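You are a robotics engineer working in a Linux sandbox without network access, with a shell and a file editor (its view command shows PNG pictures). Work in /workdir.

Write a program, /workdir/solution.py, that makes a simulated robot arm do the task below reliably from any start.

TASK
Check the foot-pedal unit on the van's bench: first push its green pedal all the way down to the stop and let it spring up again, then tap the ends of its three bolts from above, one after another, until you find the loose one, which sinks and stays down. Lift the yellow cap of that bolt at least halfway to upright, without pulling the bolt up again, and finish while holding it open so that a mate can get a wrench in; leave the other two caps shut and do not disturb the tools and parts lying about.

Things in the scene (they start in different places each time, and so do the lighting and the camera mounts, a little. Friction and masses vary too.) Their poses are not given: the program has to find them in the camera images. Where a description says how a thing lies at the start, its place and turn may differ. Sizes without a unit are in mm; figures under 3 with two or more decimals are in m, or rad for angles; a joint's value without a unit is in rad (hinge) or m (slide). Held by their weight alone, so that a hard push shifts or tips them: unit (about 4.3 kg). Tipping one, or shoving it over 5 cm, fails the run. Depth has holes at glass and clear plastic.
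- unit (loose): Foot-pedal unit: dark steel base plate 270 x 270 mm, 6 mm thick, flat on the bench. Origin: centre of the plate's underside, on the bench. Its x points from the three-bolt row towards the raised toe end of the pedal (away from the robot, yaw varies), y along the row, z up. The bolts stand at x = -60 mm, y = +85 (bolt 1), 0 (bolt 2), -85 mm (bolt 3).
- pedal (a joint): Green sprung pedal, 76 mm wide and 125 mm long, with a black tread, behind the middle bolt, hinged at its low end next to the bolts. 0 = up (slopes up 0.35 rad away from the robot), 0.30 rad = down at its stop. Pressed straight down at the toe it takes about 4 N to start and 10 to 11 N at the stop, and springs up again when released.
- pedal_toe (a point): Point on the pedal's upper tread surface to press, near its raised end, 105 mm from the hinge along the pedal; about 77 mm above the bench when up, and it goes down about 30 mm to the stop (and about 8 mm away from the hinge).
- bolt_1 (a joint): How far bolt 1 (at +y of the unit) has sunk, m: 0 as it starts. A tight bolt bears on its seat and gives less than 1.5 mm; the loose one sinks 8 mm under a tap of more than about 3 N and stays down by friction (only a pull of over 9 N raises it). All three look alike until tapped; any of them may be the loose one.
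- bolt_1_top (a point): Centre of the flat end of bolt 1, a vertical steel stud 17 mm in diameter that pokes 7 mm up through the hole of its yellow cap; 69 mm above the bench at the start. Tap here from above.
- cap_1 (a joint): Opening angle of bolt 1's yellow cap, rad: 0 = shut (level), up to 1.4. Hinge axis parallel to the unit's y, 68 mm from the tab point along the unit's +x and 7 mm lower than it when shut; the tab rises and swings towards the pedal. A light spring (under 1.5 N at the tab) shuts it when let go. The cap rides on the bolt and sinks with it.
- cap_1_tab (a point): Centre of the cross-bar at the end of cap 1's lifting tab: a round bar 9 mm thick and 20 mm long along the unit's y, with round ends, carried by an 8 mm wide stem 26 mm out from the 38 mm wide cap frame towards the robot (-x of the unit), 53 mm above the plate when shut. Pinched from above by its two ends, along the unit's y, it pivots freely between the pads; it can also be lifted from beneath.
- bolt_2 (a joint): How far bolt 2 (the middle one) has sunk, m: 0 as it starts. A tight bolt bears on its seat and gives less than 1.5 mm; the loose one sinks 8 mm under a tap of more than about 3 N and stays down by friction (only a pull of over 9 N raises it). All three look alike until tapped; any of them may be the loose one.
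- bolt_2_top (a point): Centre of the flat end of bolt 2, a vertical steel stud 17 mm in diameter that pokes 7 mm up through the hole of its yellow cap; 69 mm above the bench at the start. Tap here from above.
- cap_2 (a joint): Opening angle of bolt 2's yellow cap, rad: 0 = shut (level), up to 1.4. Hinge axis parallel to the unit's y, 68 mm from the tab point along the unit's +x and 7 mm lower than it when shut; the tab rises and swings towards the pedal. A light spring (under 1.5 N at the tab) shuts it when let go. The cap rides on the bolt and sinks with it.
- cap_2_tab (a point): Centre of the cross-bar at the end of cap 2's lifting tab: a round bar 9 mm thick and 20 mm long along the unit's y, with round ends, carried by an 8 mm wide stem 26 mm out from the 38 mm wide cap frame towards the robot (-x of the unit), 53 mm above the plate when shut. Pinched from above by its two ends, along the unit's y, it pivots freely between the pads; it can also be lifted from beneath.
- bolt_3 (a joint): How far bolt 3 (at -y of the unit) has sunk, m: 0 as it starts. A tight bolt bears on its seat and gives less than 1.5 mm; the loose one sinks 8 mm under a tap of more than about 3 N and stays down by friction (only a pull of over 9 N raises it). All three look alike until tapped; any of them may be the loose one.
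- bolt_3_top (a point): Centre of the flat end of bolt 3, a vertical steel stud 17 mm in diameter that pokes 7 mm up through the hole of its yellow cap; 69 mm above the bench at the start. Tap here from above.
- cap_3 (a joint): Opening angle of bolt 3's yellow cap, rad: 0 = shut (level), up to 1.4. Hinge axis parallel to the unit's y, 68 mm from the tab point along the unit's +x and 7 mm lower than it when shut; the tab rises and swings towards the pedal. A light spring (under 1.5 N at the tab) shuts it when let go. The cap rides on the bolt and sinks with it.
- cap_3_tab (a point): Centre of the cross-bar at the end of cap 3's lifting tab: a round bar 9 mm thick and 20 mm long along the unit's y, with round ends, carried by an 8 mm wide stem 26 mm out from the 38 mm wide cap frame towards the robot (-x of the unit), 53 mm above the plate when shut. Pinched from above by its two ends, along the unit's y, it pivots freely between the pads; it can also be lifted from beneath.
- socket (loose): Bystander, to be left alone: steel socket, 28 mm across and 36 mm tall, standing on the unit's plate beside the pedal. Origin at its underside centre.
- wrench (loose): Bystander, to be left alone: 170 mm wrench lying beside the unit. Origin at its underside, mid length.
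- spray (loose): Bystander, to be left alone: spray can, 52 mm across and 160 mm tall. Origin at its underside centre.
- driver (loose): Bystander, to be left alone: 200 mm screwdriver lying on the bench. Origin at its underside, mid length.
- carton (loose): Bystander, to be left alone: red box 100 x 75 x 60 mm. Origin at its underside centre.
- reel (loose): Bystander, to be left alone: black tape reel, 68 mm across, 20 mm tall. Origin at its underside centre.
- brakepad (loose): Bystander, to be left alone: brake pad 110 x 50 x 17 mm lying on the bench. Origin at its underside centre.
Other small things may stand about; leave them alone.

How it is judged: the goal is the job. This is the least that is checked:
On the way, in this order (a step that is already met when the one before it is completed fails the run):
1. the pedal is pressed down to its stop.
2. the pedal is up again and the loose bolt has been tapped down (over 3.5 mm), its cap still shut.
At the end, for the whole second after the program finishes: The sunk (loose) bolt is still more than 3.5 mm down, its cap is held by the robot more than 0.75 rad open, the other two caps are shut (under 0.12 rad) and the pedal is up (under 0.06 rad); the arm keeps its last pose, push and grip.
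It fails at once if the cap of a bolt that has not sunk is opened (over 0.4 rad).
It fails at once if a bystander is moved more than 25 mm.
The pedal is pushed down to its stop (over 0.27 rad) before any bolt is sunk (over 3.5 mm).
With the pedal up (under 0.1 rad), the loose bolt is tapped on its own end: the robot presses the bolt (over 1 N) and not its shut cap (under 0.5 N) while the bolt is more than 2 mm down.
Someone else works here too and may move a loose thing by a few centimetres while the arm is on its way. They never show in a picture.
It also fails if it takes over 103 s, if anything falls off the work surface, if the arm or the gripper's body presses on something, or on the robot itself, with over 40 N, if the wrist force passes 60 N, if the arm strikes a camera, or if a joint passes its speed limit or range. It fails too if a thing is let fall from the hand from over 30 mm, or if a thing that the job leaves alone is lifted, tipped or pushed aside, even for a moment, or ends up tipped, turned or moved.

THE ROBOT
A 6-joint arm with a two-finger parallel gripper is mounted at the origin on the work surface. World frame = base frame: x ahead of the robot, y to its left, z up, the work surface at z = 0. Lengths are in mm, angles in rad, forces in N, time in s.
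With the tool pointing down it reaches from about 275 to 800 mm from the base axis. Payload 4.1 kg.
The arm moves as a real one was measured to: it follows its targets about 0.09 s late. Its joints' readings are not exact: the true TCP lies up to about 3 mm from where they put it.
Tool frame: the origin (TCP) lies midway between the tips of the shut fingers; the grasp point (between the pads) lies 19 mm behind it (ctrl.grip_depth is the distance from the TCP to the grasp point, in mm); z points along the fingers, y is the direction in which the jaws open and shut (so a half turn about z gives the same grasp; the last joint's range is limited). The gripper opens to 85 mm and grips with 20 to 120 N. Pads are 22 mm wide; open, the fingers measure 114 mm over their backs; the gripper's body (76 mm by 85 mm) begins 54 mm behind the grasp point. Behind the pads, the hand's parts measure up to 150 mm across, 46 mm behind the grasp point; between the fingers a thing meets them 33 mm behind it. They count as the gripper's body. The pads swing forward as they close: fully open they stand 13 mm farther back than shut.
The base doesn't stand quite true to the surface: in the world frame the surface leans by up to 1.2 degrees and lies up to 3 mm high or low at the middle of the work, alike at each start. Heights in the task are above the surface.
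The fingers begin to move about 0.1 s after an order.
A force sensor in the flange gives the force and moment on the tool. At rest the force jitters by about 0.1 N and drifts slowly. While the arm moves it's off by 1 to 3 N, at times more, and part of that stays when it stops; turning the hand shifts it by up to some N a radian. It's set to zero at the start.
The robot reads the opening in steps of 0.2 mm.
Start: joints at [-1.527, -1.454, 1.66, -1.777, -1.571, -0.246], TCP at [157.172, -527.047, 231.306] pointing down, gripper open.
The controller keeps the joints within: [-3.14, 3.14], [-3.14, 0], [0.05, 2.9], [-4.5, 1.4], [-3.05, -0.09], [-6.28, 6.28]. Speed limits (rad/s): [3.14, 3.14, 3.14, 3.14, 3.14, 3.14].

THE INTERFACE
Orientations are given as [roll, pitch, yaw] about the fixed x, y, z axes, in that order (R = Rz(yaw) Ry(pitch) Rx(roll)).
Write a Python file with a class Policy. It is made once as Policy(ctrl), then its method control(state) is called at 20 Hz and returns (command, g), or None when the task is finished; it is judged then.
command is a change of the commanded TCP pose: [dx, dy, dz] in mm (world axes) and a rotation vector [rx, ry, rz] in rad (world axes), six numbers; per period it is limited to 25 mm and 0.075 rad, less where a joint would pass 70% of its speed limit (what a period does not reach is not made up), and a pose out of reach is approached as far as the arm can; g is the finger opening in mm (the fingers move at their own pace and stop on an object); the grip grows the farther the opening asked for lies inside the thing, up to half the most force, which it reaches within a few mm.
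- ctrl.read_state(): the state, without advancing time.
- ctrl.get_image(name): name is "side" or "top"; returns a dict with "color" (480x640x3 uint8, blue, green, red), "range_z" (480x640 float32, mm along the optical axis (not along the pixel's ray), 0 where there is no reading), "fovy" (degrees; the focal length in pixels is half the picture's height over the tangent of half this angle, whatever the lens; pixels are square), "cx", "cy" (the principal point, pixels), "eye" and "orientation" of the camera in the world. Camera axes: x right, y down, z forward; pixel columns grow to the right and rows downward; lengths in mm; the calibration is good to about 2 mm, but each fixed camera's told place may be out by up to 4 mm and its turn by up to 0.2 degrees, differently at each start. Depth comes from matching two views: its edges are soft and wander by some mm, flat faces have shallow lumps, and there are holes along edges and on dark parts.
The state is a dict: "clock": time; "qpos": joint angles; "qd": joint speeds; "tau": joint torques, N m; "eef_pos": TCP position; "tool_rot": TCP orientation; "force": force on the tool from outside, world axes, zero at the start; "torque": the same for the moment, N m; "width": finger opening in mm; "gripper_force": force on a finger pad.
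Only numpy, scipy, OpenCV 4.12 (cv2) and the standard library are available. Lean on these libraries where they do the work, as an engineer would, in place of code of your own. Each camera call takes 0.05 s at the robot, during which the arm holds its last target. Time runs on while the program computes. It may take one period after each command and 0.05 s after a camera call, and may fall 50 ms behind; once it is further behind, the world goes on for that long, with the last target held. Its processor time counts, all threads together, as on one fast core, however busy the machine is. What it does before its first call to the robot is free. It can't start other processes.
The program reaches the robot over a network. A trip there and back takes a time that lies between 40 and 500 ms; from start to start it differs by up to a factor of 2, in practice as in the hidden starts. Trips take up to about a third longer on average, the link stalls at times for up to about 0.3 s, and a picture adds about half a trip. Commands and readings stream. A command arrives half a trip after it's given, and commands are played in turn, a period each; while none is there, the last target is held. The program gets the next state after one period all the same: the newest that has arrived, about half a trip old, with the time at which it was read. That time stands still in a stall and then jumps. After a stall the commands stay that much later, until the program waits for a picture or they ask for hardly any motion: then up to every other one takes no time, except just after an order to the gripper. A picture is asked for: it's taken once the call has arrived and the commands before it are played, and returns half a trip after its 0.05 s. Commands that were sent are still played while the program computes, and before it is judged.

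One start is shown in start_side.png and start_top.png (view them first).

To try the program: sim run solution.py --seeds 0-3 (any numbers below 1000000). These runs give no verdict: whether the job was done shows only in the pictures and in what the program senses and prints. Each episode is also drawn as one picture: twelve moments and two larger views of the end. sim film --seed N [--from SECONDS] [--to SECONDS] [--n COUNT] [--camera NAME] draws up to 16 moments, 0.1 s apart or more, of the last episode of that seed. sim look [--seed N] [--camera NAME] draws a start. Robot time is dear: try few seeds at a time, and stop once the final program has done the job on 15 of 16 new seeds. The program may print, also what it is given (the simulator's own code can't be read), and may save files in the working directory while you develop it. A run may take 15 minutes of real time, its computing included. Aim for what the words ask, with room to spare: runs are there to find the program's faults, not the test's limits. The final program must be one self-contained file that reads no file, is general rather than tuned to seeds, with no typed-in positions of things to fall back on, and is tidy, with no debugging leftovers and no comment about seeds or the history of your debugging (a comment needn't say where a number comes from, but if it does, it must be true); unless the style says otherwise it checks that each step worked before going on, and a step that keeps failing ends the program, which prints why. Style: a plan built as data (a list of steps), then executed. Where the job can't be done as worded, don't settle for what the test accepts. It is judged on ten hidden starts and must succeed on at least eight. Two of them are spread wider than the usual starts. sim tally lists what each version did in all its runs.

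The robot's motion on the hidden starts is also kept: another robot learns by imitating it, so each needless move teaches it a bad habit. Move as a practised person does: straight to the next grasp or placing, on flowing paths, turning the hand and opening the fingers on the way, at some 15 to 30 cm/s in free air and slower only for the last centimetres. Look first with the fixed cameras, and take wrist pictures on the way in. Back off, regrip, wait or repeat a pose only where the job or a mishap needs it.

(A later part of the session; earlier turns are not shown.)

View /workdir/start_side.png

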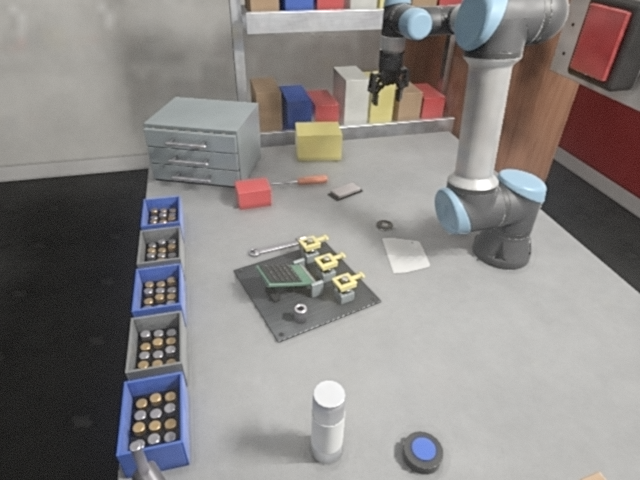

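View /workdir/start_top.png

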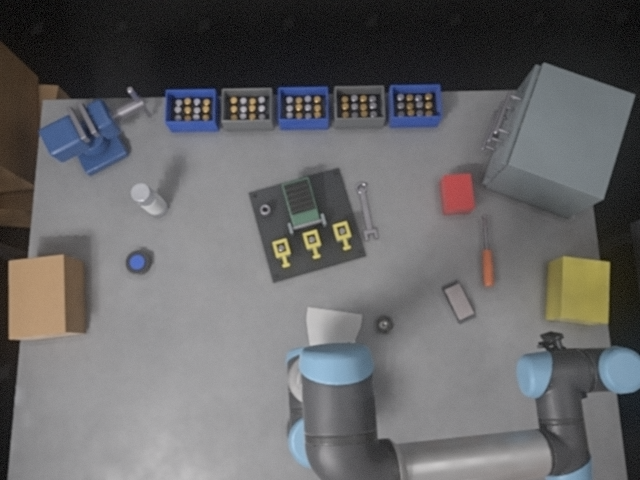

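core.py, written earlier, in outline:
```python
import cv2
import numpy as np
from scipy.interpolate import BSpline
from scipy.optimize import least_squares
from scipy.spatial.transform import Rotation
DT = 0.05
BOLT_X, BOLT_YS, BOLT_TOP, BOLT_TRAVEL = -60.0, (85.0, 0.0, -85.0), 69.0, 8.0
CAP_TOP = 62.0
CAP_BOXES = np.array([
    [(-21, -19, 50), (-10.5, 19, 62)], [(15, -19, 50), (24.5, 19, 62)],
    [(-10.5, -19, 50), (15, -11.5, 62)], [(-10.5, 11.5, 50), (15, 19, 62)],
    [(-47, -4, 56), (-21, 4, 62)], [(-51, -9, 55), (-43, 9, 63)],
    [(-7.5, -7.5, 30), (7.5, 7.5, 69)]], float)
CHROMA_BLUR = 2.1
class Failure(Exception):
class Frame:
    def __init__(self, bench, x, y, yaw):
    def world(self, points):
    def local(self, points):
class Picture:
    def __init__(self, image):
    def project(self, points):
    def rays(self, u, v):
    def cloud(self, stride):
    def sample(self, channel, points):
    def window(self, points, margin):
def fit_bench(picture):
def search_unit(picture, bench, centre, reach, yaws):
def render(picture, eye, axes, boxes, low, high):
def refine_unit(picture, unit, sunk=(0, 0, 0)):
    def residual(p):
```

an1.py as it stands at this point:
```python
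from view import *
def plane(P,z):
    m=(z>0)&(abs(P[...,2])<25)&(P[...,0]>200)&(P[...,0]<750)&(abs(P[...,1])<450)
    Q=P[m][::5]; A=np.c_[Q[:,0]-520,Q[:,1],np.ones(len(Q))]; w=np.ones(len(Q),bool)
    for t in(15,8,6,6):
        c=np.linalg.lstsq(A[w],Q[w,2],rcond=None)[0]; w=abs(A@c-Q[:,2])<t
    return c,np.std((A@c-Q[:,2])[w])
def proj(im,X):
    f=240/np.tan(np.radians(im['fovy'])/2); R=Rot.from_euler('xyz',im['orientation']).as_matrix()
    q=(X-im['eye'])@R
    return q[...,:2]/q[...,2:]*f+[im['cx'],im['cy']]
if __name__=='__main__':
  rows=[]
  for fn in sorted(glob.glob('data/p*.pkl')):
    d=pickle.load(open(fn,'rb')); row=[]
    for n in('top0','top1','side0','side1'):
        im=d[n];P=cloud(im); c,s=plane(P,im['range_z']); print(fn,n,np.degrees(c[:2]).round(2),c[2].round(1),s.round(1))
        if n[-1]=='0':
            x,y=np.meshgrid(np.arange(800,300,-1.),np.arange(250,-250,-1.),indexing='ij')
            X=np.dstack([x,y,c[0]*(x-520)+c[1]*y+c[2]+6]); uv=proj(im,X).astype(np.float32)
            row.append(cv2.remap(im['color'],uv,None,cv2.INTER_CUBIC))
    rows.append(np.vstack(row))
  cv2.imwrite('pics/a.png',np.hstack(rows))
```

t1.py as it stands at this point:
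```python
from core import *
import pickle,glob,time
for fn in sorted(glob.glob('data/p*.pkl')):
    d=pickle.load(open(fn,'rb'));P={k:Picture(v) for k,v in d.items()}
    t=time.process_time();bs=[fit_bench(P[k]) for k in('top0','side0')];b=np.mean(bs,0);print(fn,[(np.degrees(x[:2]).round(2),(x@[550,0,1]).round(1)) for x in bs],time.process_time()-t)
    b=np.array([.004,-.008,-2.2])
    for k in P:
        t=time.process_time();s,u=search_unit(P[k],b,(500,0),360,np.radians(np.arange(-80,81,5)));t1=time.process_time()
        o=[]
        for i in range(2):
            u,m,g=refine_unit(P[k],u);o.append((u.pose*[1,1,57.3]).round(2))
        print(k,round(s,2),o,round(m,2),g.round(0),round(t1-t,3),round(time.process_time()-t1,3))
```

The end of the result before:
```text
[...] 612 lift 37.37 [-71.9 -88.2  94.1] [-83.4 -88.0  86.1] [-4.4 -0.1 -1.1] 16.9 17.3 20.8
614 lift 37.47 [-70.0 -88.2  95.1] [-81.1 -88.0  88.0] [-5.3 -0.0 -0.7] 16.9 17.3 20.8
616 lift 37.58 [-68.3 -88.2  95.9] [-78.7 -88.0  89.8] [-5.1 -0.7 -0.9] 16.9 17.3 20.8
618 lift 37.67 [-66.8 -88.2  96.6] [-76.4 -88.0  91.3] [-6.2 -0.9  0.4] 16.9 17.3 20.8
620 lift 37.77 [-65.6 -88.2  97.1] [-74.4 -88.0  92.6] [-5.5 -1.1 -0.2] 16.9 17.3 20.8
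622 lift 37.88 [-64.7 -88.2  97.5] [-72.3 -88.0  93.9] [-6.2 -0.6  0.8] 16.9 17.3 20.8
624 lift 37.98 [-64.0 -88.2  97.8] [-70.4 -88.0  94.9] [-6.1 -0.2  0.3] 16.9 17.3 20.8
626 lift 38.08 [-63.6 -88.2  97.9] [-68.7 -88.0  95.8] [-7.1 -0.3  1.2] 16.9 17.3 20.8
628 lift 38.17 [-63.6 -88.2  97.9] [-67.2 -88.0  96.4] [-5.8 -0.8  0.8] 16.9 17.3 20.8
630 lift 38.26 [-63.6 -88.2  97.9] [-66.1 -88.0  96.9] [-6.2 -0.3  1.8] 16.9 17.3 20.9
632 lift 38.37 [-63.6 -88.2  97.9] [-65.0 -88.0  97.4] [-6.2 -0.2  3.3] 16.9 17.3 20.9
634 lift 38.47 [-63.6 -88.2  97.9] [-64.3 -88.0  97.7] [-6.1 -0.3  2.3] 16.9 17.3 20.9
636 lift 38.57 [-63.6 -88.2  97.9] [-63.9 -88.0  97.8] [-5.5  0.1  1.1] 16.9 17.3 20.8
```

```bash
cd /workdir; cat > pics.py <<'E'
import pickle,sys,numpy as np
from core import *
log,pics,bench,pose=pickle.load(open(sys.argv[1],'rb'));u=Frame(bench,*pose)
out=[]
for tag,n,im,cmd,R,st in pics[2:]:
    P=Picture(im);c=P.project(cmd+[0,0,10]);cu,cv=c.astype(int)
    a=im['color'][cv-40:cv+40,cu-40:cu+40];a=(255*(a/255)**.7).astype(np.uint8);a=cv2.resize(a,None,fx=6,fy=6,interpolation=cv2.INTER_CUBIC)
    for x in(-11,11):
      for y in(-8,8):
        q=(P.project(cmd+R@[x,y,0])-[cu-40,cv-40]+.5)*6-.5;cv2.circle(a,tuple(q.astype(int).tolist()),2,(0,0,255),-1)
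    cv2.putText(a,tag+' '+n,(5,15),0,.6,(255,0,0));out.append(a)
while len(out)%4: out.append(out[0]*0)
cv2.imwrite('pics/a.png',np.vstack([np.hstack(out[i:i+4]) for i in range(0,len(out),4)]))
E
python3 pics.py data/e_*.pkl
```

View /workdir/pics/a.png

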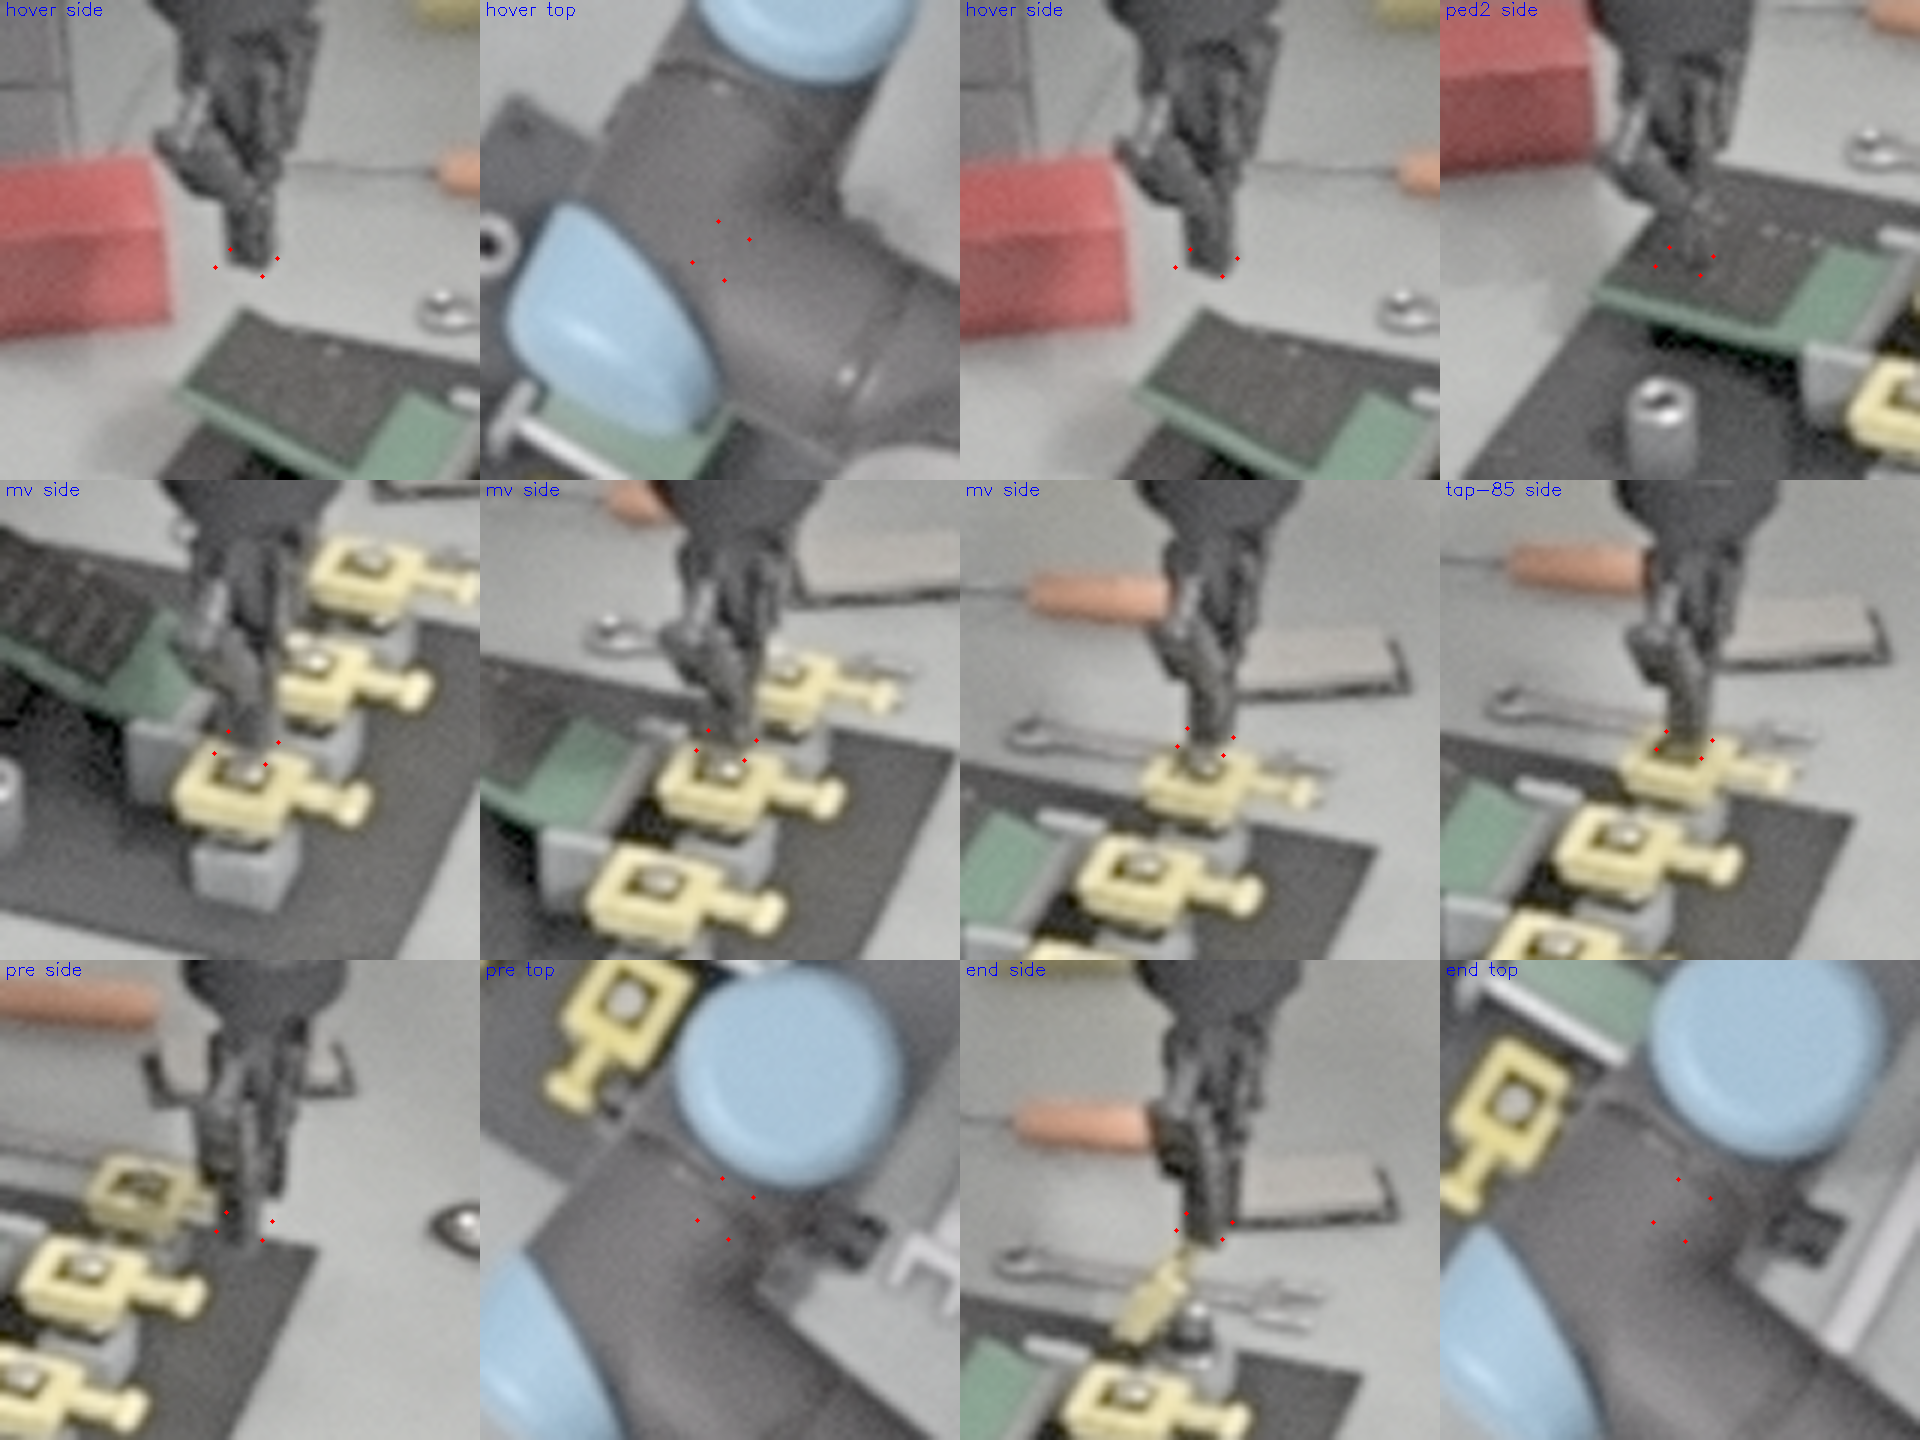

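```bash
cd /workdir; cat > solution.py <<'E'
"""Foot-pedal unit check: press the pedal, tap for the loose bolt, hold its cap open.

The unit is located by fitting a model of its three yellow caps to the pictures. The side
camera is corrected against the robot's own fingertips, and heights are corrected by touch.
The job itself is the list PLAN at the end of the file. Units: mm, rad, N, s.
"""
from collections import Counter, namedtuple

import cv2
import numpy as np
from scipy.interpolate import BSpline
from scipy.ndimage import map_coordinates
from scipy.optimize import least_squares
from scipy.spatial.transform import Rotation

# The unit's shape, in its own frame.
BOLT_X, BOLT_TOP, BOLT_TRAVEL, TIGHT_PLAY = -60.0, 69.0, 8.0, 1.5
BOLT_Y = {1: 85.0, 2: 0.0, 3: -85.0}
CAP_TOP = 62.0
TAB_X, TAB_Z = -107.0, 59.0
HINGE_TO_TAB = np.array([-68.0, 0.0, 7.0])
CAP_BOXES = np.array([                              # corners, from the foot of the bolt's axis
    [(-21, -19, 50), (-10.5, 19, 62)], [(15, -19, 50), (24.5, 19, 62)],         # frame
    [(-10.5, -19, 50), (15, -11.5, 62)], [(-10.5, 11.5, 50), (15, 19, 62)],
    [(-47, -4, 56), (-21, 4, 62)], [(-51, -9, 55), (-43, 9, 63)]], float)       # stem, bar
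STUD_BOX = np.array([[(-7.5, -7.5, 30), (7.5, 7.5, BOLT_TOP)]])
PEDAL_HINGE = np.array([-8.0, 0.0, 35.0])
HINGE_TO_TOE = np.array([105.0, 0.0, 6.0])          # with the pedal level
PEDAL_UP, PEDAL_DOWN = 0.35, 0.05                   # its slope when up and at the stop

# The hand.
TIP_BOX = np.array([[(-11, -6.5, 0), (11, 6.5, 40)]], float)    # shut fingertips, z up
SHUT, AROUND_TAB, ON_TAB = 0.0, 48.0, 17.0                      # openings
PINCH_DEPTH = 9.0                                               # fingertips below the bar's axis

# Motion and touch.
PERIOD = 0.05
FAST, NEAR, ON_PEDAL, ON_CAP = 280.0, 130.0, 45.0, 70.0         # speeds
ACCELERATION = 600.0
LOOK_HEIGHT = 135.0         # fingertips above the bench when the side camera checks the aim
CREEP_AHEAD = 0.8           # unconfirmed travel allowed towards a hard stop (about 20 N per mm)
TOUCH, BOLT_FIRM, PEDAL_FIRM, OVERLOAD = 1.0, 7.0, 16.0, 45.0   # forces
OPEN_ANGLE = 1.2
TRIES = 3

X, Y, Z = np.eye(3)


class Failure(Exception):
    """A step did not have its effect."""


# ---------------------------------------------------------------------------- geometry

class Frame:
    """A frame standing on the bench, which is the plane z = bench . (x, y, 1)."""

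    def __init__(self, bench, x, y, yaw):
        self.bench, self.pose = bench, np.array([x, y, yaw], float)
        up = np.array([-bench[0], -bench[1], 1.0])
        up /= np.linalg.norm(up)
        left = np.cross(up, [np.cos(yaw), np.sin(yaw), 0.0])
        left /= np.linalg.norm(left)
        self.axes = np.array([np.cross(left, up), left, up])
        self.origin = np.array([x, y, bench @ [x, y, 1.0]])

    def world(self, points):
        return np.asarray(points, float) @ self.axes + self.origin

    def local(self, points):
        return (np.asarray(points, float) - self.origin) @ self.axes.T

    def raised(self, height, eye):
        """The frame on a bench higher by `height`, its caps on the same line of sight."""
        sight = self.world([BOLT_X, 0, CAP_TOP]) - eye
        slide = sight * height / (sight @ self.axes[2])
        return Frame(self.bench + height * Z, *(self.pose + slide * (1, 1, 0)))

    def hand_rotation(self):
        """Fingers pointing down, jaws opening along the frame's y."""
        return Rotation.from_matrix(self.axes.T * (1, -1, -1))


def pitched(arm, angles):
    """`arm` turned about +y by each of `angles`."""
    return Rotation.from_rotvec(np.multiply.outer(angles, Y)).apply(arm)


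def toe_path():
    """TCP places, from pedal up to pedal down, with the fingertips' front edge on the toe."""
    slopes = np.linspace(PEDAL_UP, PEDAL_DOWN, 12)
    return PEDAL_HINGE + pitched(HINGE_TO_TOE, -slopes) - TIP_BOX[0, 1, 0] * X


def timed_path(points, speed, start_speed=0.0, end_speed=0.0):
    """One place per period along the spline with these control points."""
    degree = min(3, len(points) - 1)
    knots = np.r_[np.zeros(degree), np.linspace(0, 1, len(points) - degree + 1), np.ones(degree)]
    curve = BSpline(knots, np.asarray(points, float), degree)(np.linspace(0, 1, 200))
    chords = np.diff(curve, axis=0)
    lengths = np.linalg.norm(chords, axis=1) + 1e-6
    along = np.cumsum(lengths) - lengths / 2
    bend = np.linalg.norm(np.gradient(chords / lengths[:, None], along, axis=0), axis=1)
    limit = np.minimum(speed ** 2, 2 * ACCELERATION / (bend + 1e-9))    # on the squared speed
    limit = np.r_[start_speed ** 2, limit, end_speed ** 2]
    gaps = abs(along[:, None] - np.r_[0, along, lengths.sum()])
    times = np.r_[0, np.cumsum(lengths / np.sqrt((limit + 2 * ACCELERATION * gaps).min(1)))]
    ticks = np.linspace(0, times[-1], int(np.ceil(times[-1] / PERIOD)) + 1)[1:]
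    return np.column_stack([np.interp(ticks, times, column) for column in curve.T])


# ---------------------------------------------------------------------------- vision

class Picture:
    """A camera image with its pinhole model; `shift` corrects the model, in pixels."""

    def __init__(self, image, shift=(0.0, 0.0)):
        blue, green, red = cv2.split(image["color"].astype(np.float32))
        self.grey = 0.114 * blue + 0.587 * green + 0.299 * red
        self.yellow = np.minimum(green, red) - blue
        self.depth = image["range_z"]
        self.eye = np.asarray(image["eye"], float)
        self.rot = Rotation.from_euler("xyz", image["orientation"]).as_matrix()
        self.focal = self.depth.shape[0] / 2 / np.tan(np.radians(image["fovy"]) / 2)
        self.centre = np.array([image["cx"], image["cy"]]) + shift

    def project(self, points):
        seen = (points - self.eye) @ self.rot
        return seen[..., :2] / seen[..., 2:] * self.focal + self.centre

    def rays(self, u, v):
        x, y = (u - self.centre[0]) / self.focal, (v - self.centre[1]) / self.focal
        return np.stack([x, y, np.ones_like(x)], -1) @ self.rot.T

    def window(self, points, margin):
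        """First and one-past-last pixel (u, v) of a rectangle around the points."""
        uv = self.project(points.reshape(-1, 3))
        low, high = np.floor(uv.min(0) - margin), np.ceil(uv.max(0) + margin)
        if (low < 0).any() or (high > self.depth.shape[::-1]).any():
            raise Failure("the unit is not wholly in the picture")
        return low.astype(int), high.astype(int)

    def render(self, boxes, origin, axes, low, high, zoom):
        """Index of the box seen (-1: none) at `zoom` samples per pixel of the window."""
        v, u = (np.mgrid[zoom * low[1]:zoom * high[1], zoom * low[0]:zoom * high[0]] + 0.5) / zoom - 0.5
        rays = (self.rays(u, v) @ axes.T).transpose(2, 0, 1)
        nearest, hit = np.full(u.shape, np.inf), np.full(u.shape, -1)
        for index, box in enumerate(boxes - axes @ (self.eye - origin)):
            a, b = box[:, :, None, None] / rays
            enter, leave = np.minimum(a, b).max(0), np.maximum(a, b).min(0)
            front = (enter < leave) & (enter < nearest)
            nearest[front], hit[front] = enter[front], index
        return hit


def crop(channel, low, high):
    return channel[low[1]:high[1], low[0]:high[0]]


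def fit_bench(picture):
    """The bench plane within the arm's reach, from depth."""
    v, u = 4 * np.array(np.nonzero(picture.depth[::4, ::4]))
    points = picture.eye + picture.rays(u, v) * picture.depth[v, u][:, None]
    reach = np.hypot(points[:, 0], points[:, 1])
    points = points[(reach > 250) & (reach < 800) & (points[:, 0] > 150) & (abs(points[:, 2]) < 30)]
    design = np.c_[points[:, :2], np.ones(len(points))]
    keep = np.ones(len(points), bool)
    for tolerance in (15, 8, 6, 6):
        plane = np.linalg.lstsq(design[keep], points[keep, 2], rcond=None)[0]
        keep = abs(design @ plane - points[:, 2]) < tolerance
    return plane


def search_unit(picture, bench, centre, reach, yaws):
    """Rough frame of the unit: the best match of the row of caps in a plan view."""
    cell, half, zoom = 4.0, 32, 4
    offsets = np.arange(-reach - half * cell, reach + half * cell + 1, cell)
    x, y = np.meshgrid(centre[0] + offsets, centre[1] + offsets, indexing="ij")
    z = bench[0] * x + bench[1] * y + bench[2] + TAB_Z
    pixels = picture.project(np.dstack([x, y, z])).astype(np.float32)
    plan = cv2.remap(picture.yellow, pixels, None, cv2.INTER_LINEAR).clip(0, 150)
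    plan[::2] += 8          # a faint pattern keeps blank areas from scoring well
    outlines = np.array([[(x0, y0 + row), (x1, y0 + row), (x1, y1 + row), (x0, y1 + row)]
                         for row in BOLT_Y.values() for (x0, y0, _), (x1, y1, _) in CAP_BOXES])
    best_score, best = 0.55, None
    for yaw in yaws:
        turn = np.array([[np.cos(yaw), np.sin(yaw)], [-np.sin(yaw), np.cos(yaw)]])
        fine = np.zeros((zoom * (2 * half + 1),) * 2, np.float32)
        for outline in (outlines @ turn)[..., ::-1] * zoom / cell + (len(fine) - 1) / 2:
            cv2.fillConvexPoly(fine, np.rint(outline).astype(np.int32), 1.0)
        template = cv2.resize(fine, None, fx=1 / zoom, fy=1 / zoom, interpolation=cv2.INTER_AREA)
        scores = cv2.matchTemplate(plan, cv2.GaussianBlur(template, (0, 0), 1.3), cv2.TM_CCOEFF_NORMED)
        _, score, _, (j, i) = cv2.minMaxLoc(scores)
        if score > best_score:
            middle = np.array([x[i + half, 0], y[0, j + half]])
            best_score, best = score, Frame(bench, *(middle - BOLT_X * turn[0]), yaw)
    if best is None:
        raise Failure("the three yellow caps are not to be seen")
    return best


def refine_unit(picture, unit):
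    """Frame of the unit to a fraction of a pixel: drawn caps fitted to the picture's yellow."""
    feet = np.array([(BOLT_X, y, 0.0) for y in BOLT_Y.values()])
    bounds = np.array([(x, y, z) for x in (-52, 25) for y in (-19, 19) for z in (50, CAP_TOP)])
    low, high = picture.window(unit.world(feet[:, None] + bounds), 7)
    layers = np.zeros((len(feet), *(high - low)[::-1]))
    for layer, foot in zip(layers, feet):
        a, b = picture.window(unit.world(foot + bounds), 2)
        hit = picture.render(np.r_[STUD_BOX, CAP_BOXES], unit.world(foot), unit.axes, a, b, 2)
        crop(layer, a - low, b - low)[:] = cv2.resize((hit > 0) * 1.0, tuple(b - a), interpolation=cv2.INTER_AREA)
        layer[:] = cv2.GaussianBlur(layer, (0, 0), 2.1)     # colour is this soft in the pictures
    v, u = np.nonzero(layers.sum(0) > 0.01)
    seen = crop(picture.yellow, low, high)[v, u]
    middles = feet + (-8, 0, CAP_TOP)
    drawn = picture.project(unit.world(middles))

    def residual(p):
        shifts = picture.project(Frame(unit.bench, *(unit.pose + p[:3])).world(middles)) - drawn
        return p[6] - seen + sum(gain * map_coordinates(layer, [v - dv, u - du], order=1)
                                 for gain, layer, (du, dv) in zip(p[3:6], layers, shifts))

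    gain = np.percentile(seen, 95)
    fit = least_squares(residual, [0.1, 0.1, 0.001, gain, gain, gain, 0], loss="soft_l1", f_scale=5,
                        x_scale=[1, 1, 0.01, 10, 10, 10, 5], ftol=1e-4, max_nfev=15)
    if np.std(fit.fun) > 0.5 * np.std(seen):
        raise Failure("the caps in the picture do not fit their model")
    return Frame(unit.bench, *(unit.pose + fit.x[:3]))


def fingertip_shift(picture, empty, tcp, axes):
    """Pixels from where the shut fingertips should show to where they do; None if unclear.

    `empty` is a picture from the same camera, taken before the hand came.
    """
    zoom, search = 6, 6
    corners = np.array([(x, y, 0) for x in TIP_BOX[0, :, 0] for y in TIP_BOX[0, :, 1]])
    low, high = picture.window(tcp + corners @ axes, 3)
    drawn = picture.render(TIP_BOX, tcp, axes, low, high, zoom) < 0
    template = cv2.GaussianBlur(drawn.astype(np.float32), (0, 0), 0.7 * zoom)
    a, b = low - search, high + search
    light = crop(picture.grey, a, b) / np.maximum(crop(empty.grey, a, b), 1)
    light = cv2.resize(light.clip(0, 1.2), None, fx=zoom, fy=zoom, interpolation=cv2.INTER_CUBIC)
    _, score, _, place = cv2.minMaxLoc(cv2.matchTemplate(light, template, cv2.TM_CCOEFF_NORMED))
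    shift = np.array(place) / zoom - search
    return shift if score > 0.9 and abs(shift).max() < search - 0.5 else None


# ---------------------------------------------------------------------------- the arm

class Arm:
    """Keeps the commanded pose and what the hand feels. Its moves yield one command a period."""

    def __init__(self, state):
        self.state, self.fresh = state, True
        self.place = np.array(state["eef_pos"], float)
        self.rotation = Rotation.from_euler("xyz", state["tool_rot"])
        self.opening = state["width"]
        self.sent = [self.place]
        self.delay = 0.7                    # from a command to the reading that shows it
        self.tare = np.zeros(3)
        self.felt = []                      # (TCP, push) of every reading

    def sense(self, state):
        self.fresh = state["clock"] > self.state["clock"]
        if np.linalg.norm(state["eef_pos"] - self.state["eef_pos"]) > 3:
            misses = np.linalg.norm(np.array(self.sent[:-25:-1]) - state["eef_pos"], axis=1)
            self.delay = max((misses.argmin() + 1) * PERIOD, 0.2)
        self.state = state
        self.felt.append((self.tcp, self.push))

    @property
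    def tcp(self):
        return np.asarray(self.state["eef_pos"])

    @property
    def force(self):
        return self.state["force"] - self.tare

    @property
    def push(self):
        """Load on the fingertips: from the two pads, with the noisier wrist sensor as a backstop."""
        return max(2 * self.state["gripper_force"], self.force[2] - 5)

    def go(self, place, rotation=None):
        rotation = self.rotation if rotation is None else rotation
        command = np.r_[place - self.place, (rotation * self.rotation.inv()).as_rotvec()]
        self.place, self.rotation = place, rotation
        self.sent.append(place)
        return command, self.opening

    def travel(self, points, speed, rotation=None, start_speed=0.0, end_speed=0.0):
        """Follow a spline from the present place, turning to `rotation` on the way."""
        places = timed_path([self.place, *points], speed, start_speed, end_speed)
        first = self.rotation
        turn = np.zeros(3) if rotation is None else (rotation * first.inv()).as_rotvec()
        count = max(len(places), int(np.ceil(np.linalg.norm(turn) / 0.04)))
        for index in range(count):
            share = (index + 1) / count
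            yield self.go(places[min(index, len(places) - 1)],
                          Rotation.from_rotvec(turn * share ** 2 * (3 - 2 * share)) * first)

    def hold(self, seconds, until=lambda: False):
        for _ in range(round(seconds / PERIOD)):
            if until():
                return
            yield self.go(self.place)

    def creep(self, direction, distance, until):
        """Edge on, never far ahead of the readings. Tells whether `until` came true."""
        while not until():
            if distance <= 0:
                yield from self.hold(self.delay + 0.3, until)
                return until()
            stride = CREEP_AHEAD * PERIOD / self.delay if self.fresh else 0.0
            distance -= stride
            yield self.go(self.place + stride * direction)
        return True


# ---------------------------------------------------------------------------- the job

class Policy:
    """Runs PLAN. Every action either returns, having checked its effect, or raises Failure."""

    def __init__(self, ctrl):
        self.ctrl = ctrl
        self.arm = Arm(ctrl.read_state())
        self.unit = None                    # Frame
        self.empty = None                   # side picture without the hand over the unit
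        self.shift = np.zeros(2)            # correction of the side camera
        self.height_margin = 0.0            # how far above a bolt's expected end the creep starts
        self.release_mark = 0               # number of readings when the pedal was released
        self.loose = None                   # number of the loose bolt
        self.cap_path = []                  # places passed while lifting the cap
        self.commands = self.execute(PLAN)

    def control(self, state):
        self.arm.sense(state)
        return next(self.commands, None)

    def execute(self, plan):
        names = [step.name for step in plan]
        failures, index, recover = Counter(), 0, False
        while index < len(plan):
            step = plan[index]
            try:
                if recover:
                    yield from self.recover()
                for command in step.action(self, *step.arguments) or ():
                    yield command
                index, recover = index + 1, False
            except Failure as failure:
                failures[step.name] += 1
                print(f"{step.name}: {failure}")
                if failures[step.name] >= TRIES:
                    print(f"Giving up: '{step.name}' failed {TRIES} times.")
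                    return
                index, recover = names.index(step.resume), self.unit is not None
        print(f"Done: bolt {self.loose} is loose and its cap is held open.")

    # -- helpers

    def here(self):
        return self.unit.local(self.arm.place)

    def move(self, points, speed, **ends):
        """Travel by control points given in the unit's frame, the hand square to the unit."""
        return self.arm.travel(self.unit.world(points), speed, self.unit.hand_rotation(), **ends)

    def first_touch(self, mark):
        """Height at which the fingertips first felt something since reading `mark`, or None."""
        readings = self.arm.felt[mark:]
        for (before, _), (place, push) in zip(readings, readings[1:]):
            if push > TOUCH:
                return self.unit.local((before + place) / 2)[2]
        return None

    def correct_height(self, error):
        self.unit = self.unit.raised(error, self.empty.eye)

    def relocate(self, picture):
        yaws = self.unit.pose[2] + np.radians(np.arange(-24, 25, 4))
        rough = search_unit(picture, self.unit.bench, self.unit.world(BOLT_X * X), 100, yaws)
        self.unit = refine_unit(picture, rough)

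    def recover(self):
        """Put down what is held, rise clear of the unit and look again."""
        arm = self.arm
        for place in reversed(self.cap_path):
            yield arm.go(place)
        self.cap_path = []
        if arm.opening == ON_TAB:
            arm.opening = AROUND_TAB
            yield from arm.hold(0.3)
        yield from self.move([np.r_[self.here()[:2], LOOK_HEIGHT]], NEAR)
        arm.opening = SHUT
        yield from arm.hold(0.3)
        self.relocate(Picture(self.ctrl.get_image("side"), self.shift))

    # -- actions

    def find_unit(self):
        top, self.empty = Picture(self.ctrl.get_image("top")), Picture(self.ctrl.get_image("side"))
        bench = (fit_bench(top) + fit_bench(self.empty)) / 2
        rough = search_unit(top, bench, (450, 0), 400, np.radians(np.arange(-90, 91, 5)))
        self.unit = refine_unit(top, rough)
        # Until the fingertips have been seen, the truth is taken as halfway between the cameras.
        caps = [unit.world([BOLT_X, 0, CAP_TOP]) for unit in (self.unit, refine_unit(self.empty, self.unit))]
        self.shift = (self.empty.project(caps[1]) - self.empty.project(caps[0])) / 2

    def reach_over_pedal(self):
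        start, goal = self.here(), np.r_[toe_path()[0, :2], LOOK_HEIGHT]
        cruise = max(start[2] - 10, LOOK_HEIGHT)
        self.arm.opening = SHUT
        yield from self.move([np.r_[(start + goal)[:2] / 2, cruise], np.r_[goal[:2], cruise], goal], FAST)

    def check_aim(self):
        """Correct the side camera by the fingertips, and see if the unit has been moved."""
        yield from self.arm.hold(0.15)      # the arm trails its target
        image = self.ctrl.get_image("side")
        shift = fingertip_shift(Picture(image), self.empty, self.arm.place, self.unit.axes)
        if shift is not None:
            self.shift = shift
        self.relocate(Picture(image, self.shift))
        self.arm.tare = np.array(self.ctrl.read_state()["force"])

    def press_pedal(self):
        arm, path = self.arm, toe_path()
        up, down = path[0], path[-1]
        mark = len(arm.felt)
        yield from self.move([up + 35 * Z, up + 8 * Z], NEAR, end_speed=ON_PEDAL)
        # The stop is a full stroke below the first touch, so not above that far below free air.
        stroke = up[2] - down[2]
        while True:
            height, touch = self.here()[2], self.first_touch(mark)
            free = self.unit.local(arm.tcp)[2] if touch is None else touch
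            if free < up[2] - 9 or (touch is not None and touch > up[2] + 9):
                raise Failure("the pedal is not where it was seen")
            left = height - max(free - stroke, down[2])
            if touch is not None and left < 0.1:
                break
            height -= np.clip(left / 2, 0, ON_PEDAL * PERIOD)
            ahead = np.interp(height - (0 if touch is None else touch - up[2]), path[::-1, 2], path[::-1, 0])
            yield arm.go(self.unit.world([ahead, 0, height]))
        if not (yield from arm.creep(-self.unit.axes[2], 12, lambda: arm.push > PEDAL_FIRM)):
            raise Failure("the pedal's stop was not felt")
        stop = self.unit.local(arm.tcp)[2]
        if touch - stop < 0.8 * stroke:
            raise Failure("the pedal jammed short of its stop")
        self.correct_height(stop - down[2])
        self.height_margin = 1.5

    def release_pedal(self):
        path = toe_path()[::-1]
        self.release_mark = len(self.arm.felt)
        yield from self.arm.travel(self.arm.place + (path[1:] - path[0]) @ self.unit.axes, 90, end_speed=90)

    def check_pedal_up(self):
        """The pedal has followed the fingertips up."""
        heights = [self.unit.local(place)[2] for place, push in self.arm.felt[self.release_mark:] if push > TOUCH]
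        if max(heights, default=0) < toe_path()[0, 2] - 12:
            raise Failure("the pedal did not spring back")

    def reach_bolt(self, bolt):
        if self.loose not in (None, bolt):
            return
        start, goal = self.here(), np.array([BOLT_X, BOLT_Y[bolt], BOLT_TOP + self.height_margin])
        over = max(start[2], BOLT_TOP) + 22
        speed = np.linalg.norm(self.arm.sent[-1] - self.arm.sent[-2]) / PERIOD
        yield from self.move([np.r_[start[:2], over], np.r_[goal[:2], over], goal], FAST, start_speed=speed)

    def tap_bolt(self, bolt):
        if self.loose is not None:
            return
        arm, down = self.arm, -self.unit.axes[2]
        mark = len(arm.felt) - 1

        def sunk():
            touch = self.first_touch(mark)
            return 0.0 if touch is None else touch - self.unit.local(arm.tcp)[2]

        # The search ends well above the cap, so that a miss cannot press on it.
        if not (yield from arm.creep(down, self.height_margin + 3.5, lambda: arm.push > TOUCH)):
            raise Failure("no bolt under the fingertips")
        if not (yield from arm.creep(down, 3, lambda: arm.push > BOLT_FIRM or sunk() > TIGHT_PLAY)):
            raise Failure("the bolt neither held nor sank")
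        touch = self.first_touch(mark)
        if arm.push <= BOLT_FIRM:
            yield from self.move([np.r_[self.here()[:2], touch - BOLT_TRAVEL]], 25)
            yield from arm.hold(arm.delay + 0.6, lambda: sunk() > 0.6 * BOLT_TRAVEL)
            if sunk() <= 0.6 * BOLT_TRAVEL:
                raise Failure("the bolt stuck on its way down")
            self.loose = bolt
        self.correct_height(touch - BOLT_TOP)
        self.height_margin = 0.3

    def check_loose_found(self):
        if self.loose is None:
            raise Failure("none of the bolts sank")

    def pinch_tab(self):
        arm = self.arm
        start, goal = self.here(), np.array([TAB_X, BOLT_Y[self.loose], TAB_Z - BOLT_TRAVEL - PINCH_DEPTH])
        over = max(start[2], BOLT_TOP + 12)
        route = [np.r_[start[:2], over], np.r_[goal[:2], over + 4], goal + 22 * Z, goal]
        for command in self.move(route, NEAR):
            yield command
            if self.here()[2] > BOLT_TOP - BOLT_TRAVEL + 1.5:
                arm.opening = AROUND_TAB
        arm.tare, arm.opening = np.array(arm.state["force"]), ON_TAB
        yield from arm.hold(arm.delay + 1.0, self.holding_tab)
        if not self.holding_tab():
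            raise Failure("the tab is not between the pads")

    def holding_tab(self):
        return self.arm.state["gripper_force"] > 8 and self.arm.state["width"] < 22

    def lift_cap(self):
        """Carry the tab round its hinge, giving way sideways so as not to strain the unit."""
        arm, axes = self.arm, self.unit.axes
        arc = pitched(HINGE_TO_TAB, np.linspace(0, OPEN_ANGLE, 16)) - HINGE_TO_TAB
        give, pull = 0.0, 0.0
        places = timed_path(arm.place + arc @ axes, ON_CAP)
        self.cap_path = [arm.place]
        for place in [*places, *[places[-1]] * round(arm.delay / PERIOD + 2)]:
            _, sideways, upward = axes @ arm.force
            give += 0.2 * PERIOD * (sideways - np.clip(sideways, -2, 2))
            pull += 0.3 * (-upward - pull)
            if not self.holding_tab():
                raise Failure("the tab slipped from the pads")
            if pull > 8:
                raise Failure("the cap pulls on its bolt")
            self.cap_path.append(place + give * axes[1])
            yield arm.go(self.cap_path[-1])


# A step that fails is followed by Policy.recover, and the plan goes on from the step `resume`.
Step = namedtuple("Step", "name action arguments resume")

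PLAN = [
    Step("find the unit", Policy.find_unit, (), "find the unit"),
    Step("reach over the pedal", Policy.reach_over_pedal, (), "reach over the pedal"),
    Step("check the aim", Policy.check_aim, (), "reach over the pedal"),
    Step("press the pedal", Policy.press_pedal, (), "reach over the pedal"),
    Step("release the pedal", Policy.release_pedal, (), "reach over the pedal"),
    Step("reach bolt 1", Policy.reach_bolt, (1,), "reach bolt 1"),
    Step("check the pedal is up", Policy.check_pedal_up, (), "reach over the pedal"),
    Step("tap bolt 1", Policy.tap_bolt, (1,), "reach bolt 1"),
    Step("reach bolt 2", Policy.reach_bolt, (2,), "reach bolt 2"),
    Step("tap bolt 2", Policy.tap_bolt, (2,), "reach bolt 2"),
    Step("reach bolt 3", Policy.reach_bolt, (3,), "reach bolt 3"),
    Step("tap bolt 3", Policy.tap_bolt, (3,), "reach bolt 3"),
    Step("check a bolt sank", Policy.check_loose_found, (), "reach bolt 1"),
    Step("pinch the tab", Policy.pinch_tab, (), "pinch the tab"),
    Step("lift the cap", Policy.lift_cap, (), "pinch the tab"),
]
E
sed -i 's/if self.loose not in (None, bolt):/if self.loose is not None:/' solution.py
cat > t2.py <<'E'
from solution import *
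import pickle,glob,time
log,pics,bench,pose=pickle.load(open(glob.glob('data/e_*')[0],'rb'));u=Frame(bench,*pose)
empty=Picture(pics[1][2])
print(toe_path()[[0,-1]])
for k in(2,4):
    tag,n,im,cmd,R,st=pics[k];t=time.process_time();s=fingertip_shift(Picture(im),empty,cmd,u.axes);t1=time.process_time()
    P=Picture(im,s);r=search_unit(P,bench,u.world(BOLT_X*X),100,pose[2]+np.radians(np.arange(-24,25,4)));v=refine_unit(P,r)
    print(s,u.local(v.world([-107,-85,51])),t1-t,time.process_time()-t1)
for fn in sorted(glob.glob('data/p*.pkl')):
    d=pickle.load(open(fn,'rb'));P=Picture(d['top0']);u=refine_unit(P,search_unit(P,bench,(450,0),400,np.radians(np.arange(-90,91,5))));print(u.pose,refine_unit(Picture(d['side0']),u).pose)
E
python3 t2.py
```

```text
[[77.576748    0.         76.64050606]
 [85.56890233  0.         46.24031434]]
[ 0.66666667 -0.5       ] [-106.02160787  -82.699077     51.        ] 0.008240830000000088 0.04440992999999982
[0.5 0.5] [-105.07885484  -86.9447935    51.        ] 0.009718509999999903 0.07015938999999993
[ 5.46526565e+02 -6.20647744e+01 -2.50194235e-01] [ 5.44094071e+02 -5.97344118e+01 -2.51190250e-01]
[ 5.80574346e+02  4.11563405e+01 -2.18611280e-01] [ 5.83970022e+02  3.42742344e+01 -2.17096266e-01]
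[ 6.16960606e+02 -5.11892080e+01  6.45196724e-02] [ 6.16902700e+02 -4.39080042e+01  6.60650360e-02]
[ 530.58132248 -153.21653317   -0.57826967] [ 526.39969964 -150.93013118   -0.57439631]
```

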